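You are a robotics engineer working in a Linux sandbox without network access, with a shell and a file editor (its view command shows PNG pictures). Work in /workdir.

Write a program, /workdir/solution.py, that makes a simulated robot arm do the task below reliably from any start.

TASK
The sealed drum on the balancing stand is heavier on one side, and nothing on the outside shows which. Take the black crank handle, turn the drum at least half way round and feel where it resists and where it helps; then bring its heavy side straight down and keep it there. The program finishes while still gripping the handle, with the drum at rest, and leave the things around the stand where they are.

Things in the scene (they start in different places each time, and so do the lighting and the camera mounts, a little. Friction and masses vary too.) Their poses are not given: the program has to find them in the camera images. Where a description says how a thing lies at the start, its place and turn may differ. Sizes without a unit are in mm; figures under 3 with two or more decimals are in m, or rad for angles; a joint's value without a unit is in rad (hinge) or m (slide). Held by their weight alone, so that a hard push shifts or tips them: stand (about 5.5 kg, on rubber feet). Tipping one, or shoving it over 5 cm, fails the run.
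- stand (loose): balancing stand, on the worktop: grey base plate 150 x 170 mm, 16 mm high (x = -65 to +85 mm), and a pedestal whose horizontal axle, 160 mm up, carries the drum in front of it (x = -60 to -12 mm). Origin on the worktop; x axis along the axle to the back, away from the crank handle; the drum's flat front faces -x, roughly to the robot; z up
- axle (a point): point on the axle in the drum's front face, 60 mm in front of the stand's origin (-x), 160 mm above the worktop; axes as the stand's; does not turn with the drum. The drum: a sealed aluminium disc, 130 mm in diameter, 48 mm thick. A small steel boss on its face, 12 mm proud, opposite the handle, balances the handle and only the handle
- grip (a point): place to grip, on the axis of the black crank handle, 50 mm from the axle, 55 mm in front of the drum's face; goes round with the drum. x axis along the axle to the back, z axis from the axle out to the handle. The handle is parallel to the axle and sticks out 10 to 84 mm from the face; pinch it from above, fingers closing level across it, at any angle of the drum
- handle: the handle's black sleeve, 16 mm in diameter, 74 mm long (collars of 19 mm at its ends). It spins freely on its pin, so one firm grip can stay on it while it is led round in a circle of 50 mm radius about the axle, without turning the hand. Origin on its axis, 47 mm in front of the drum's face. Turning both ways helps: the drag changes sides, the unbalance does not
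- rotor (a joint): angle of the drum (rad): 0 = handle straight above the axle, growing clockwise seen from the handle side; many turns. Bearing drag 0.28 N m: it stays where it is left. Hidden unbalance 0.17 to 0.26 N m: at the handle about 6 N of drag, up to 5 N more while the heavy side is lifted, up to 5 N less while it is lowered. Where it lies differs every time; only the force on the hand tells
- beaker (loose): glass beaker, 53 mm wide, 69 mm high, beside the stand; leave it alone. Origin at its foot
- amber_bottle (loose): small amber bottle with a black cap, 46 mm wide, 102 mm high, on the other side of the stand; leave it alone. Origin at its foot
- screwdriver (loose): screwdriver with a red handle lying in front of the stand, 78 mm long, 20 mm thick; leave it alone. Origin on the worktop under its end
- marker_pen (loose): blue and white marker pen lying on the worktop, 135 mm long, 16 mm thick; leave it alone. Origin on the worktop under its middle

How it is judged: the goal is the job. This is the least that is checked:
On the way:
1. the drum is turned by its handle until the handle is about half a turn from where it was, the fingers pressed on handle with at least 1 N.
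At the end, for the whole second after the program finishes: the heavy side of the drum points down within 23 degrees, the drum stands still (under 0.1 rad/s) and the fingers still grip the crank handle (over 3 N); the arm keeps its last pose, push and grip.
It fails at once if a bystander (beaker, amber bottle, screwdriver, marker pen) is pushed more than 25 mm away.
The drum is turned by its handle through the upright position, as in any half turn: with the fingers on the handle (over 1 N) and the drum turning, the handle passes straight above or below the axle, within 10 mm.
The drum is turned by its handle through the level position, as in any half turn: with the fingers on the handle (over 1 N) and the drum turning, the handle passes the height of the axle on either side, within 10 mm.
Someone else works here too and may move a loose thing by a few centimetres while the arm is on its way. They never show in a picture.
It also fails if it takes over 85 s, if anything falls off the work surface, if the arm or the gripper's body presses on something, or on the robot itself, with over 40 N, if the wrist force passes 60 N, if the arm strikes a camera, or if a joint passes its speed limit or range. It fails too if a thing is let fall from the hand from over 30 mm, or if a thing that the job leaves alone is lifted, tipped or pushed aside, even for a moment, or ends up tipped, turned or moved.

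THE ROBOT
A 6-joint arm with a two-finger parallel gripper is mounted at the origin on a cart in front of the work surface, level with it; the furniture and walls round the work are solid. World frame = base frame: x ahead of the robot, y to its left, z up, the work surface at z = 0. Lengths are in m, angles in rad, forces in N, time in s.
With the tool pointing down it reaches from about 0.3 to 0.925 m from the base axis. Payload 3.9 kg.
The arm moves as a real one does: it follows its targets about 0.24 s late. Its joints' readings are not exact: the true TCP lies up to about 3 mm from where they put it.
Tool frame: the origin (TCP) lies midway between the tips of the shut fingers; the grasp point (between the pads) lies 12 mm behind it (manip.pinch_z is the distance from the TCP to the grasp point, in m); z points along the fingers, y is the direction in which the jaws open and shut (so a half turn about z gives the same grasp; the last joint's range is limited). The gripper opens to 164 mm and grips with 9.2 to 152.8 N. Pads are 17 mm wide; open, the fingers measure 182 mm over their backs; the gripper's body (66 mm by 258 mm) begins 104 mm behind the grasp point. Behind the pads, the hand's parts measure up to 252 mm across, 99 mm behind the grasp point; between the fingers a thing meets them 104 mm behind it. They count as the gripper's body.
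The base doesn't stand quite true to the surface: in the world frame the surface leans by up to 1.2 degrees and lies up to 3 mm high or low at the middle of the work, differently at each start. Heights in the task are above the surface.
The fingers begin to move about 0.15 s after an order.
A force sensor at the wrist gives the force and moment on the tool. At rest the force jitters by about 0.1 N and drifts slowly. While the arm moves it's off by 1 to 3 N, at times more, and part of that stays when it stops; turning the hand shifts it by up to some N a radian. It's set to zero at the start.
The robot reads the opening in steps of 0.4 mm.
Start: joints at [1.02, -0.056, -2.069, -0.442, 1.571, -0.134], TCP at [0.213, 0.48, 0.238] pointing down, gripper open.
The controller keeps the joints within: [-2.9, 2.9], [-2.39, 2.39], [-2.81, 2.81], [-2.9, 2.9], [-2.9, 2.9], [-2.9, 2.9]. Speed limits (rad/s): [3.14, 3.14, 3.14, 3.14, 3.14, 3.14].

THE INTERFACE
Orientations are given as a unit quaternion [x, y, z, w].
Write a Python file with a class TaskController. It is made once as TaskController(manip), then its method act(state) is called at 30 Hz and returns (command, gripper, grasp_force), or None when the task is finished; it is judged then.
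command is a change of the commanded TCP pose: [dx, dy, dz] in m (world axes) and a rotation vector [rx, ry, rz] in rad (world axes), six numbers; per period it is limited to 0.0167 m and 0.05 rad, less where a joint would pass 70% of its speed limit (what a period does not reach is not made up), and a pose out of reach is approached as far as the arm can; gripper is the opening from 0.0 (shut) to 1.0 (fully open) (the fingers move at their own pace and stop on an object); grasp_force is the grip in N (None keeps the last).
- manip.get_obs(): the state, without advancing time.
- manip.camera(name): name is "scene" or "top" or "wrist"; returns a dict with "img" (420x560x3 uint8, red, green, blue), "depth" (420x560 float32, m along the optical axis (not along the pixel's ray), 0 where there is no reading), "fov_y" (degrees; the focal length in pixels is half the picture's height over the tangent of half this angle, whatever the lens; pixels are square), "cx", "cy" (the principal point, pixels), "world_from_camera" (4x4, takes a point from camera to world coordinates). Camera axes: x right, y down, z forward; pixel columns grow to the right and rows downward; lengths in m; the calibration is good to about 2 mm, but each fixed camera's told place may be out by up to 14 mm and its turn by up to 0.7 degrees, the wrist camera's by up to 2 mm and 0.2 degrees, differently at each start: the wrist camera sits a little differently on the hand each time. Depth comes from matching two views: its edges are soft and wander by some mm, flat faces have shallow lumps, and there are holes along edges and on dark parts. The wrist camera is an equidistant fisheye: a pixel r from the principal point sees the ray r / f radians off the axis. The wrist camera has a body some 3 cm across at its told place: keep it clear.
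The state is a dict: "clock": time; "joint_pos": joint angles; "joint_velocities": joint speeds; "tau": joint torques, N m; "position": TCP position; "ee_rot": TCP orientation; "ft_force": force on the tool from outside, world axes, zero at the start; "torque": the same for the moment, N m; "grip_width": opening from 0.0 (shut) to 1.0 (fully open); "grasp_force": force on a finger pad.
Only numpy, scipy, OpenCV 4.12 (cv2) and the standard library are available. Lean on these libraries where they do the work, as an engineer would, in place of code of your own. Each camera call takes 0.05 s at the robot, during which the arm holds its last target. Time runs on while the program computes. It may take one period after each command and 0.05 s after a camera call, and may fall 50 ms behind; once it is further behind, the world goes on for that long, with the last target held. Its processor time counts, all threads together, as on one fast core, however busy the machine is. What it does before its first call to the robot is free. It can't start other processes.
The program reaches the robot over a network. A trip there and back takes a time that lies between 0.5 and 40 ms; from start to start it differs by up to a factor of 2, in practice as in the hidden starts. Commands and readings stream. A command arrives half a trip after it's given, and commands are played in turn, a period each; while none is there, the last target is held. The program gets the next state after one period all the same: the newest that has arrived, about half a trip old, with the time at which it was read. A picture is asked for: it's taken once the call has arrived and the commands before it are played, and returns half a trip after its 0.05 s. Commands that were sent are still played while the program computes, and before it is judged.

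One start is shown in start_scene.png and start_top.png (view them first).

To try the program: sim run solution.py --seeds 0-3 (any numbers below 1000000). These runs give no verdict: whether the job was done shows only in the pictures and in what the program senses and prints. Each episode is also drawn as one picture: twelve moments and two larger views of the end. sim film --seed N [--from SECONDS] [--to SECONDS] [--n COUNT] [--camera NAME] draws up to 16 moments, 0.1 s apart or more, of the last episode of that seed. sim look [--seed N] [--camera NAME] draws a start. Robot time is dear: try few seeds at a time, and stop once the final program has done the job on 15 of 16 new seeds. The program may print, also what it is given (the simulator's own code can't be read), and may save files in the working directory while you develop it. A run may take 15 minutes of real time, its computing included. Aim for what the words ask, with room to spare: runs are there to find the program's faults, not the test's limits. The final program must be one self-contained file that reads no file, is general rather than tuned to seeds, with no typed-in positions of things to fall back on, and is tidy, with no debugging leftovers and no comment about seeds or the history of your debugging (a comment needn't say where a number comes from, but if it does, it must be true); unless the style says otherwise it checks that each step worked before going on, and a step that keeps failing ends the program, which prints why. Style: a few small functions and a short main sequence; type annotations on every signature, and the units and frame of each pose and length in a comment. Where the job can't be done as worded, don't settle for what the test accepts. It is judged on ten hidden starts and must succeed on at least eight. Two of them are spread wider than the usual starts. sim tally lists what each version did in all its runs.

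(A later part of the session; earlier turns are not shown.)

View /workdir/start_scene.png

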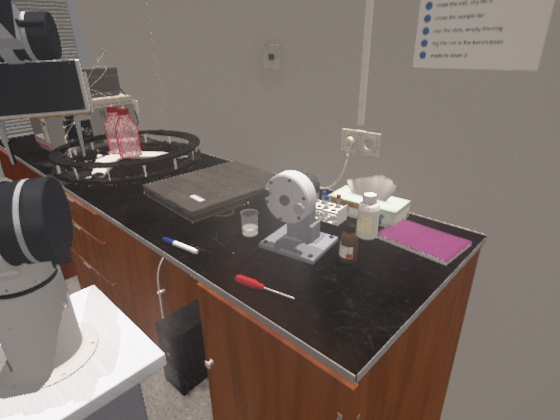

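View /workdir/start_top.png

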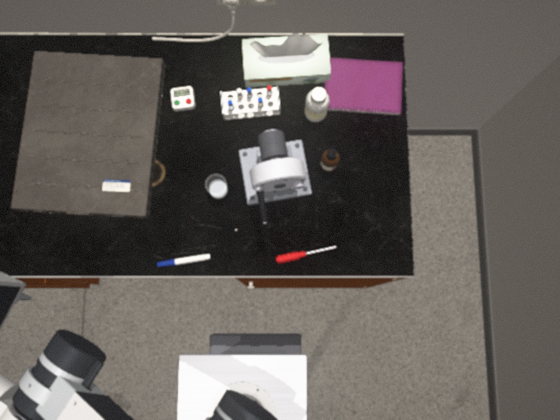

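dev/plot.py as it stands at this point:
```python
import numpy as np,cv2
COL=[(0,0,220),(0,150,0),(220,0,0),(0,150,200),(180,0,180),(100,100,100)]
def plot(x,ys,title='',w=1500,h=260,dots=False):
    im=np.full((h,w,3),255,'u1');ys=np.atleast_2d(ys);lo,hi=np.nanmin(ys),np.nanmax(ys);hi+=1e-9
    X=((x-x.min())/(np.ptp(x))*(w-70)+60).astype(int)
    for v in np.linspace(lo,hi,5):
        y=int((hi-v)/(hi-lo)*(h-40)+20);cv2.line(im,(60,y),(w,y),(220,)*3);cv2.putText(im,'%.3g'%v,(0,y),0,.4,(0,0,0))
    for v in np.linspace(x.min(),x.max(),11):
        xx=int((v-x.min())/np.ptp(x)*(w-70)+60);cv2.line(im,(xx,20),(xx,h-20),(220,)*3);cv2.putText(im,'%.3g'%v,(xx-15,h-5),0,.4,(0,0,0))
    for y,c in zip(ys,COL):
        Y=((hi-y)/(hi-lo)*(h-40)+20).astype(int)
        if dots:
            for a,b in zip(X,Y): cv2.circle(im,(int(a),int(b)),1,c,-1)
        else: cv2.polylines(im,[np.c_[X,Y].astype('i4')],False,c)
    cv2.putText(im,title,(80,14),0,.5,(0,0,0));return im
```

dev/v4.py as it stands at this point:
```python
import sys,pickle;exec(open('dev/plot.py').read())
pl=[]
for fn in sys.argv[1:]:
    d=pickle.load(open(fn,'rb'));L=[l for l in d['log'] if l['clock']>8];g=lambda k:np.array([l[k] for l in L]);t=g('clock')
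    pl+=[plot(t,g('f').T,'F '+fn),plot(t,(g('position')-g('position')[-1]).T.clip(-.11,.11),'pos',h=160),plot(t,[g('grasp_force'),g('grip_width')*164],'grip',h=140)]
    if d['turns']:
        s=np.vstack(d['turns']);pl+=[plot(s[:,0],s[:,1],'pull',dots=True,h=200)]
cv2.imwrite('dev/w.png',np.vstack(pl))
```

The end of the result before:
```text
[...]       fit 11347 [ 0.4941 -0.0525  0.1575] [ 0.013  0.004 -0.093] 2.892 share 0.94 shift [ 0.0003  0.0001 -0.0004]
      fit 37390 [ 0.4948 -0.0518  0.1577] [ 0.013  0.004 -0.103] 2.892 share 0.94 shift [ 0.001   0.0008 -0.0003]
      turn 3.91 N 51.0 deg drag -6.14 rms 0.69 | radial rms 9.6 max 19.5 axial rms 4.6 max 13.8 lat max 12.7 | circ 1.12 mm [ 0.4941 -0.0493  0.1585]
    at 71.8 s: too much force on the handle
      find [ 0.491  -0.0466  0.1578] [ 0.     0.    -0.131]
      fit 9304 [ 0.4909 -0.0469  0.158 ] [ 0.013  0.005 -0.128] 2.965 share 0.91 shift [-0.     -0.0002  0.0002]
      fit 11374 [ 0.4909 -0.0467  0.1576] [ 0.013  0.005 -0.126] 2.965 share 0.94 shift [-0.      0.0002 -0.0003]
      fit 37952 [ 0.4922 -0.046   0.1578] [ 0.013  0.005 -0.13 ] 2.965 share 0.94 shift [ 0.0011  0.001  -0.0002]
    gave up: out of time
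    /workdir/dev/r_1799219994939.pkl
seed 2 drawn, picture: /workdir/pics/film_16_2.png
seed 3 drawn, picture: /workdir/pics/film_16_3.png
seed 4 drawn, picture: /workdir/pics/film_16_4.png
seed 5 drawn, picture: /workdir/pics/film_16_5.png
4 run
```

```bash
cd /workdir; cat > dev/v8.py <<'E'
import sys,pickle;exec(open('dev/plot.py').read())
from scipy.spatial.transform import Rotation as R
pl=[]
for fn,t0,t1 in zip(sys.argv[1::3],sys.argv[2::3],sys.argv[3::3]):
    d=pickle.load(open(fn,'rb'));L=[l for l in d['log'] if l['grasp_force']>1 and float(t0)<l['clock']<float(t1)];g=lambda k:np.array([l[k] for l in L]);t=g('clock')
    A=(R.from_quat(L[0]['ee_rot'])*R.from_euler('x',np.pi)).as_matrix()
    P=g('position')@A;C=g('cmd')@A;F=g('f')@A
    E=P-np.array([np.interp(t-.3,t,c) for c in C.T]).T
    pl+=[plot(t,F.T,'F xyz '+fn,h=200),plot(t,(P-(P.max(0)+P.min(0))/2).T*1e3,'pos',h=120),plot(t,E.T*1e3,'meas-cmd',h=160)]
cv2.imwrite('dev/w.png',np.vstack(pl))
E
python3 dev/v8.py dev/r_1799219991615.pkl 0 33 dev/r_1799219998016.pkl 0 62 dev/r_1799219994939.pkl 0 33
```

View /workdir/dev/w.png

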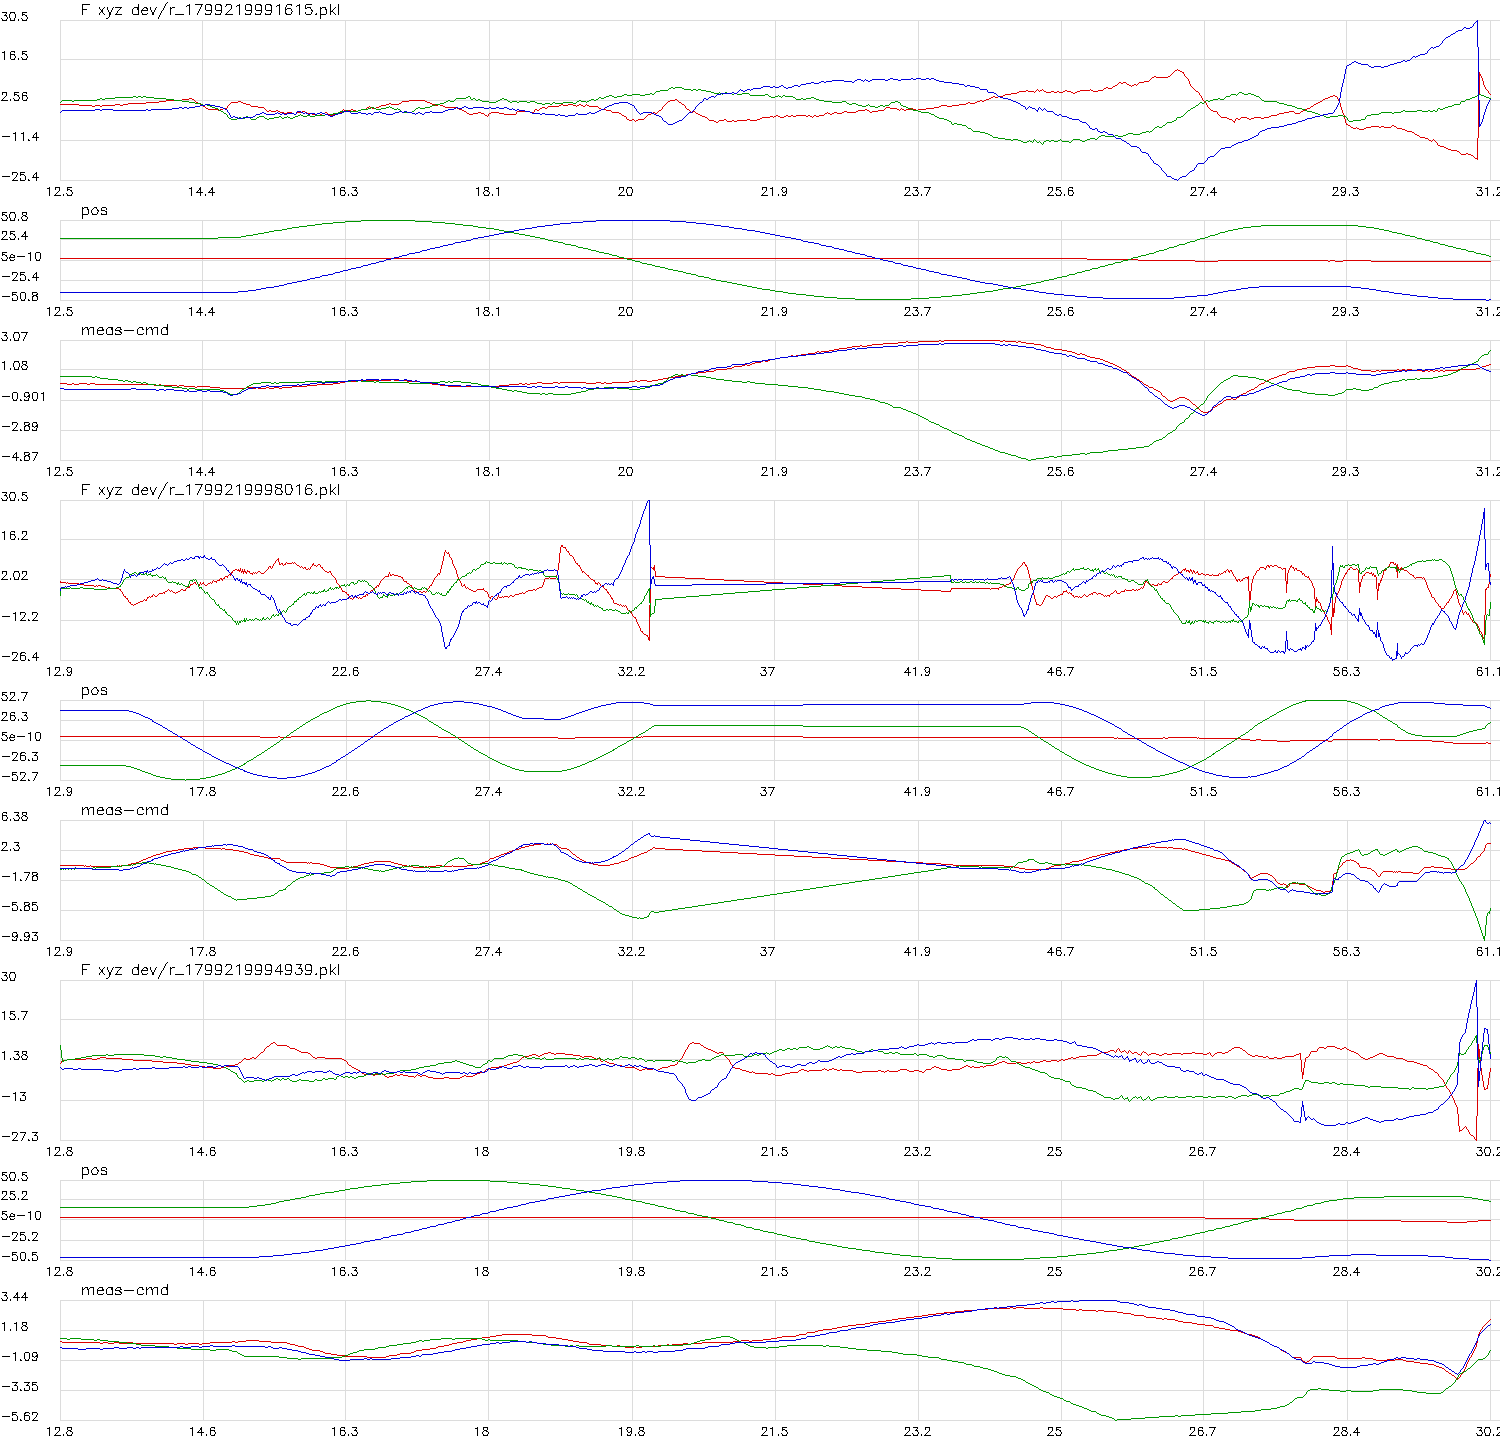

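```bash
cd /workdir; cat > dev/v9.py <<'E'
import sys,pickle,numpy as np
from scipy.spatial.transform import Rotation as R
np.set_printoptions(precision=2,suppress=True,linewidth=150)
for fn,t0,t1 in zip(sys.argv[1::3],sys.argv[2::3],sys.argv[3::3]):
    d=pickle.load(open(fn,'rb'));L=[l for l in d['log'] if l['grasp_force']>1 and l['clock']>float(t0)-8 and l['clock']<float(t1)];g=lambda k:np.array([l[k] for l in L]);t=g('clock')
    A=(R.from_quat(L[0]['ee_rot'])*R.from_euler('x',np.pi)).as_matrix()
    P=g('position')@A;F=g('f')@A;M=g('torque')@A
    rot=(R.from_quat(g('ee_rot'))*R.from_quat(L[0]['ee_rot']).inv()).as_rotvec()@A
    print(fn)
    for i in np.flatnonzero(t>float(t0))[::10]:
        s=slice(i-2,i+3);print('%.1f'%t[i],'P',(P[i]-P[0])*1e3,'F',F[s].mean(0),'M',M[s].mean(0),'rot',rot[i]*1e3,'w %.1f'%(L[i]['grip_width']*164))
E
python3 dev/v9.py dev/r_1799219998016.pkl 49.5 60.5 dev/r_1799219994939.pkl 24 30
```

```text
dev/r_1799219998016.pkl
49.5 P [ -0.58 -67.65 -51.43] F [0.82 1.62 9.55] M [ 0.48 -0.1  -0.01] rot [-4.37 -6.34 -0.39] w 14.7
49.9 P [ -0.56 -66.33 -58.83] F [ 0.22 -1.33  9.69] M [-0.39 -0.12 -0.02] rot [-5.27 -6.77 -0.9 ] w 14.7
50.2 P [ -0.54 -64.03 -65.76] F [ 1.35 -5.76  8.5 ] M [-1.43 -0.41 -0.04] rot [-7.63 -6.52 -1.47] w 14.7
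50.5 P [ -0.52 -60.75 -72.26] F [ 3.72 -9.84  6.29] M [-2.54 -0.93 -0.05] rot [-9.79 -6.21 -2.06] w 14.7
50.9 P [ -0.51 -56.39 -78.28] F [  5.66 -13.16   2.92] M [-3.4  -1.42 -0.06] rot [-11.43  -5.7   -2.65] w 14.7
51.2 P [ -0.64 -50.27 -84.  ] F [  5.11 -12.83   1.08] M [-3.43 -1.25 -0.14] rot [-11.18  -4.59  -3.  ] w 14.7
51.5 P [ -0.8  -43.18 -88.61] F [  4.01 -12.8   -0.39] M [-3.37 -1.01 -0.24] rot [-10.73  -3.55  -3.26] w 14.7
51.9 P [ -1.07 -35.4  -91.95] F [  3.75 -12.92  -2.4 ] M [-3.37 -0.99 -0.4 ] rot [-10.29  -2.46  -3.75] w 14.7
52.2 P [ -1.33 -27.2  -94.22] F [  4.93 -12.8   -5.47] M [-3.31 -1.27 -0.57] rot [-9.73 -1.08 -4.24] w 14.7
52.5 P [ -1.85 -18.75 -95.46] F [  3.51 -12.56  -9.55] M [-3.26 -1.   -0.82] rot [-8.91  1.06 -4.99] w 14.7
52.9 P [ -2.76 -10.28 -95.32] F [  2.59 -11.7  -14.89] M [-3.04 -0.66 -1.21] rot [-8.25  3.22 -6.18] w 14.7
53.2 P [ -3.89  -0.41 -94.46] F [  3.42  -6.58 -20.34] M [-1.73 -0.96 -0.73] rot [-4.25  5.49 -4.07] w 15.1
53.5 P [ -3.98   7.66 -91.08] F [  6.3   -7.31 -21.99] M [-1.9  -1.65 -1.02] rot [-4.02  4.8  -4.56] w 15.1
53.9 P [ -4.77  15.25 -87.15] F [  7.17  -7.68 -23.56] M [-2.05 -1.86 -1.26] rot [-3.8   6.04 -5.39] w 15.5
54.2 P [ -5.33  22.09 -81.93] F [  4.41  -7.21 -22.1 ] M [-1.99 -1.11 -1.27] rot [-3.59  7.54 -5.93] w 15.5
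54.5 P [ -4.98  28.48 -74.96] F [  6.14  -5.33 -23.19] M [-1.43 -1.54 -0.88] rot [-2.15  7.42 -3.83] w 15.9
54.9 P [ -4.78  32.69 -66.98] F [  3.87  -6.19 -22.1 ] M [-1.74 -1.01 -1.06] rot [-2.24  7.87 -4.45] w 16.3
55.2 P [ -4.97  34.09 -58.2 ] F [ -1.4   -8.8  -18.48] M [-2.42  0.65 -1.44] rot [-4.97  9.32 -6.39] w 16.7
55.5 P [ -5.23  33.93 -48.92] F [ -8.9   -9.16 -12.13] M [-2.58  2.42 -1.37] rot [-6.84 10.26 -6.06] w 17.1
55.9 P [ -3.58  33.58 -37.93] F [-9.15 -1.85  1.82] M [-0.62  2.01 -0.74] rot [-4.79  4.11 -3.43] w 16.7
56.2 P [ -3.15  34.15 -28.73] F [ 2.61  6.82 -6.76] M [ 1.79 -0.63 -0.63] rot [ 3.43  0.21 -0.25] w 16.7
56.5 P [ -2.87  31.27 -20.37] F [  5.92   7.45 -10.45] M [ 1.98 -1.61 -0.26] rot [ 4.87 -0.52  1.35] w 16.3
56.9 P [ -3.1   25.98 -13.33] F [  3.15   5.1  -11.7 ] M [ 1.36 -0.88 -0.63] rot [ 4.03  1.63 -0.15] w 15.5
57.2 P [-3.36 20.19 -7.66] F [  3.81   6.44 -16.65] M [ 1.69 -1.1   0.04] rot [5.18 3.44 2.1 ] w 15.1
57.5 P [-3.31 11.98 -2.24] F [  4.05   5.46 -21.54] M [ 1.39 -1.08  0.25] rot [3.82 3.39 1.94] w 14.7
57.9 P [-3.66  4.15  0.78] F [  7.87   6.44 -26.03] M [ 1.74 -1.92  0.76] rot [4.88 3.75 3.87] w 14.7
58.2 P [-3.86 -4.61  3.17] F [  5.78   6.04 -25.16] M [ 1.59 -1.5   0.51] rot [4.28 2.54 2.99] w 15.1
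58.5 P [ -4.43 -10.75   3.18] F [  3.55   7.63 -22.12] M [ 2.02 -0.86  0.82] rot [4.68 2.87 4.08] w 15.1
58.9 P [ -4.58 -12.87   3.03] F [  2.64   8.62 -20.77] M [ 2.15 -0.63  0.9 ] rot [4.46 2.21 4.32] w 15.1
59.2 P [ -4.93 -13.37   2.44] F [ -3.92   9.12 -13.89] M [2.3  1.07 0.93] rot [4.05 1.48 4.26] w 15.1
59.5 P [ -5.98 -13.88   1.24] F [-8.05  8.85 -9.06] M [2.28 2.21 0.94] rot [2.9  2.4  4.17] w 15.1
59.9 P [ -7.34 -13.52   0.27] F [ -3.26   3.56 -13.91] M [1.   0.91 0.89] rot [1.41 2.56 3.63] w 15.1
60.2 P [ -8.42 -10.39  -0.26] F [-8.74 -4.14 -7.27] M [-1.09  2.3   0.75] rot [-5.39  1.67  0.17] w 15.1
dev/r_1799219994939.pkl
24.0 P [ -0.05 -83.79  38.09] F [-1.03  0.29  8.7 ] M [0.12 0.16 0.04] rot [-1.53 -7.07  0.18] w 14.7
24.4 P [ -0.02 -83.36  30.36] F [0.28 1.39 9.33] M [ 0.29 -0.14  0.04] rot [-1.72 -7.81  0.28] w 14.7
24.7 P [  0.   -81.69  22.99] F [ 0.68 -2.75  8.76] M [-0.73 -0.16  0.03] rot [-3.53 -7.73 -0.4 ] w 14.7
25.0 P [  0.01 -79.    16.01] F [ 1.64 -6.42  7.84] M [-1.68 -0.41  0.01] rot [-5.69 -7.31 -0.86] w 14.7
25.4 P [  0.   -75.24   9.54] F [  3.13 -10.01   5.29] M [-2.65 -0.82  0.  ] rot [-7.67 -6.84 -1.29] w 14.7
25.7 P [ -0.05 -70.32   3.52] F [  4.45 -12.18   2.45] M [-3.22 -1.11 -0.02] rot [-8.83 -6.13 -1.74] w 14.7
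26.0 P [ -0.23 -63.85  -1.91] F [  3.83 -12.67   0.4 ] M [-3.3  -1.06 -0.08] rot [-8.47 -5.17 -2.02] w 14.7
26.4 P [ -0.39 -56.47  -6.13] F [  3.62 -11.98  -1.43] M [-3.17 -0.94 -0.18] rot [-8.09 -4.43 -2.24] w 14.7
26.7 P [ -0.65 -48.57  -9.06] F [  3.67 -11.82  -3.93] M [-3.14 -0.96 -0.34] rot [-7.8  -3.52 -2.74] w 14.7
27.0 P [ -1.03 -40.19 -10.94] F [  5.03 -11.97  -6.97] M [-3.08 -1.26 -0.52] rot [-7.18 -2.04 -3.3 ] w 14.7
27.4 P [ -1.61 -31.68 -11.71] F [  2.65 -11.28 -11.43] M [-3.   -0.74 -0.79] rot [-6.62 -0.23 -4.05] w 14.7
27.7 P [ -2.84 -23.02 -11.34] F [  2.41 -10.07 -17.65] M [-2.57 -0.73 -1.18] rot [-5.64  2.59 -5.24] w 14.7
28.0 P [ -3.53 -13.7   -9.48] F [  4.46  -6.57 -20.15] M [-1.76 -1.22 -0.78] rot [-2.7   3.23 -3.59] w 15.1
28.4 P [-4.13 -7.24 -7.24] F [  5.65  -7.21 -21.57] M [-1.92 -1.43 -0.97] rot [-2.4   3.58 -4.04] w 15.1
28.7 P [-4.17 -4.96 -6.7 ] F [  2.13  -8.08 -19.75] M [-2.16 -0.65 -1.04] rot [-2.74  3.68 -4.47] w 15.1
29.0 P [-4.43 -4.13 -6.99] F [  2.25  -8.49 -20.03] M [-2.23 -0.62 -1.06] rot [-2.89  3.39 -4.59] w 15.1
29.4 P [-4.98 -3.77 -7.96] F [ -0.55  -8.81 -18.06] M [-2.33  0.09 -1.07] rot [-3.59  4.12 -4.74] w 15.1
29.7 P [ -6.17  -3.77 -10.32] F [-11.41  -3.97 -10.76] M [-1.06  2.82 -1.04] rot [-3.31  6.08 -4.52] w 15.1
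```

```bash
cd /workdir; cat > dev/kin.py <<'E'
import numpy as np,pickle,glob
from scipy.spatial.transform import Rotation as R
from scipy.optimize import least_squares
def fk(q,par):
    # par: 6 axes, 6 points, tcp, rotvec (product of exponentials)
    ax=par[:18].reshape(6,3);ax=ax/np.linalg.norm(ax,axis=1)[:,None];pt=par[18:36].reshape(6,3)
    q=np.atleast_2d(q);Rm=np.tile(np.eye(3),(len(q),1,1));t=np.zeros((len(q),3));A=[];O=[]
    for j in range(6):
        A.append(Rm@ax[j]);O.append(Rm@pt[j]+t)
        Rj=R.from_rotvec(q[:,j:j+1]*ax[j]).as_matrix();t=t+np.einsum('nij,nj->ni',Rm,pt[j]-Rj@pt[j]);Rm=Rm@Rj
    p=Rm@par[36:39]+t;A=np.stack(A,2);O=np.stack(O,2)
    J=np.concatenate([np.cross(A,p[:,:,None]-O,axis=1),A],1)
    return p,Rm@R.from_rotvec(par[39:]).as_matrix(),J
if __name__=='__main__':
    L=[l for fn in glob.glob('dev/p1_*')+sorted(glob.glob('dev/r_*'))[-4:] for l in pickle.load(open(fn,'rb'))['log'][:400:6]]
    q=np.array([l['joint_pos'] for l in L]);P=np.array([l['position'] for l in L]);Q=R.from_quat([l['ee_rot'] for l in L])
    def res(x):
        p,r,_=fk(q,x);return np.r_[(p-P).ravel(),.3*(R.from_matrix(r)*Q.inv()).as_rotvec().ravel(),1e-4*x]
    best=None;rng=np.random.default_rng(0)
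    for k in range(12):
        x=np.r_[0,0,1,0,1,0,0,-1,0,0,rng.choice([-1,1]),0,rng.normal(size=6),rng.normal(size=24)*.3]
        s=least_squares(res,x,max_nfev=40)
        if best is None or s.cost<best.cost: best=s
        if s.cost<1e-5:break
    np.set_printoptions(precision=3,suppress=True);print(best.cost,best.fun.std());print(best.x.reshape(-1,3));np.save('dev/par.npy',best.x)
E
python3 dev/kin.py
cat > dev/id.py <<'E'
import sys;sys.path.insert(0,'dev');from kin import *;from plot import *
par=np.load('dev/par.npy');np.set_printoptions(precision=3,suppress=True,linewidth=150)
fn='dev/r_1799219825699.pkl'
L=[l for l in pickle.load(open(fn,'rb'))['log'] if 10<l['clock']<45];g=lambda k:np.array([l[k] for l in L]);t=g('clock');q=g('joint_pos')
R0=R.from_quat(g('ee_rot')[20:60]).mean();qc=q.copy()
for _ in range(3):
    p,r,J=fk(qc,par);e=np.c_[g('cmd')-p,(R0*R.from_matrix(r).inv()).as_rotvec()];qc+=np.linalg.solve(J,e[...,None])[...,0]
p,r,J=fk(q,par);print(J[300])
Mt=g('torque');Mt=Mt-Mt[:40].mean(0)
ext=np.einsum('nij,ni->nj',J[:,:3],g('f'))
pl=[]
for j in range(5):
    e=np.interp(t-.27,t,qc[:,j])-q[:,j];v=g('joint_velocities')[:,j];tau=g('tau')[:,j]
    X=np.c_[np.ones(len(t)),q[:,1:4],np.tanh(v/.003),v,ext[:,j]];b=np.linalg.lstsq(X,tau,rcond=None)[0];print(j,b[4:],(tau-X@b).std())
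    tn=tau-X[:,:4]@b[:4]
    pl+=[plot(t,[tn,-ext[:,j],e*1e3,v*50],'j%d tau-g(red) -ext(green) err mrad(blue) v*50'%(j+1),h=300)]
cv2.imwrite('dev/w.png',np.vstack(pl))
E
python3 dev/id.py
```

View /workdir/dev/w.png

```text
4.681788591478119e-08 6.1727638621452424e-06
[[ 0.    -0.     0.001]
 [ 0.     0.001 -0.   ]
 [-0.    -0.001  0.   ]
 [ 0.     0.001 -0.   ]
 [ 0.     0.     0.001]
 [-0.    -0.002  0.   ]
 [-0.     0.     0.001]
 [ 0.     0.001  0.274]
 [ 0.     0.     0.696]
 [ 0.     0.001  1.052]
 [-0.     0.07  -0.001]
 [-0.    -0.003  1.275]
 [-0.    -0.235  1.275]
 [ 1.209 -1.209  1.209]]
[[-0.005 -0.128  0.546 -0.304  0.045  0.   ]
 [ 0.464  0.019 -0.08   0.045  0.302 -0.   ]
 [ 0.    -0.458  0.478 -0.219  0.002 -0.   ]
 [ 0.     0.146 -0.146  0.146  0.989 -0.01 ]
 [-0.     0.989 -0.989  0.989 -0.146  0.009]
 [ 1.    -0.     0.    -0.    -0.011 -1.   ]]
0 [  3.112 -12.051  -1.041] 1.0136531520067378
1 [ 4.693 -8.099 -1.091] 1.2265646997930049
2 [ 3.258 -8.385 -1.061] 1.0651228492254683
3 [ 0.907 -0.255 -0.923] 0.3004479980199872
4 [  0.533 -24.789  -0.919] 0.2327769886420168
```

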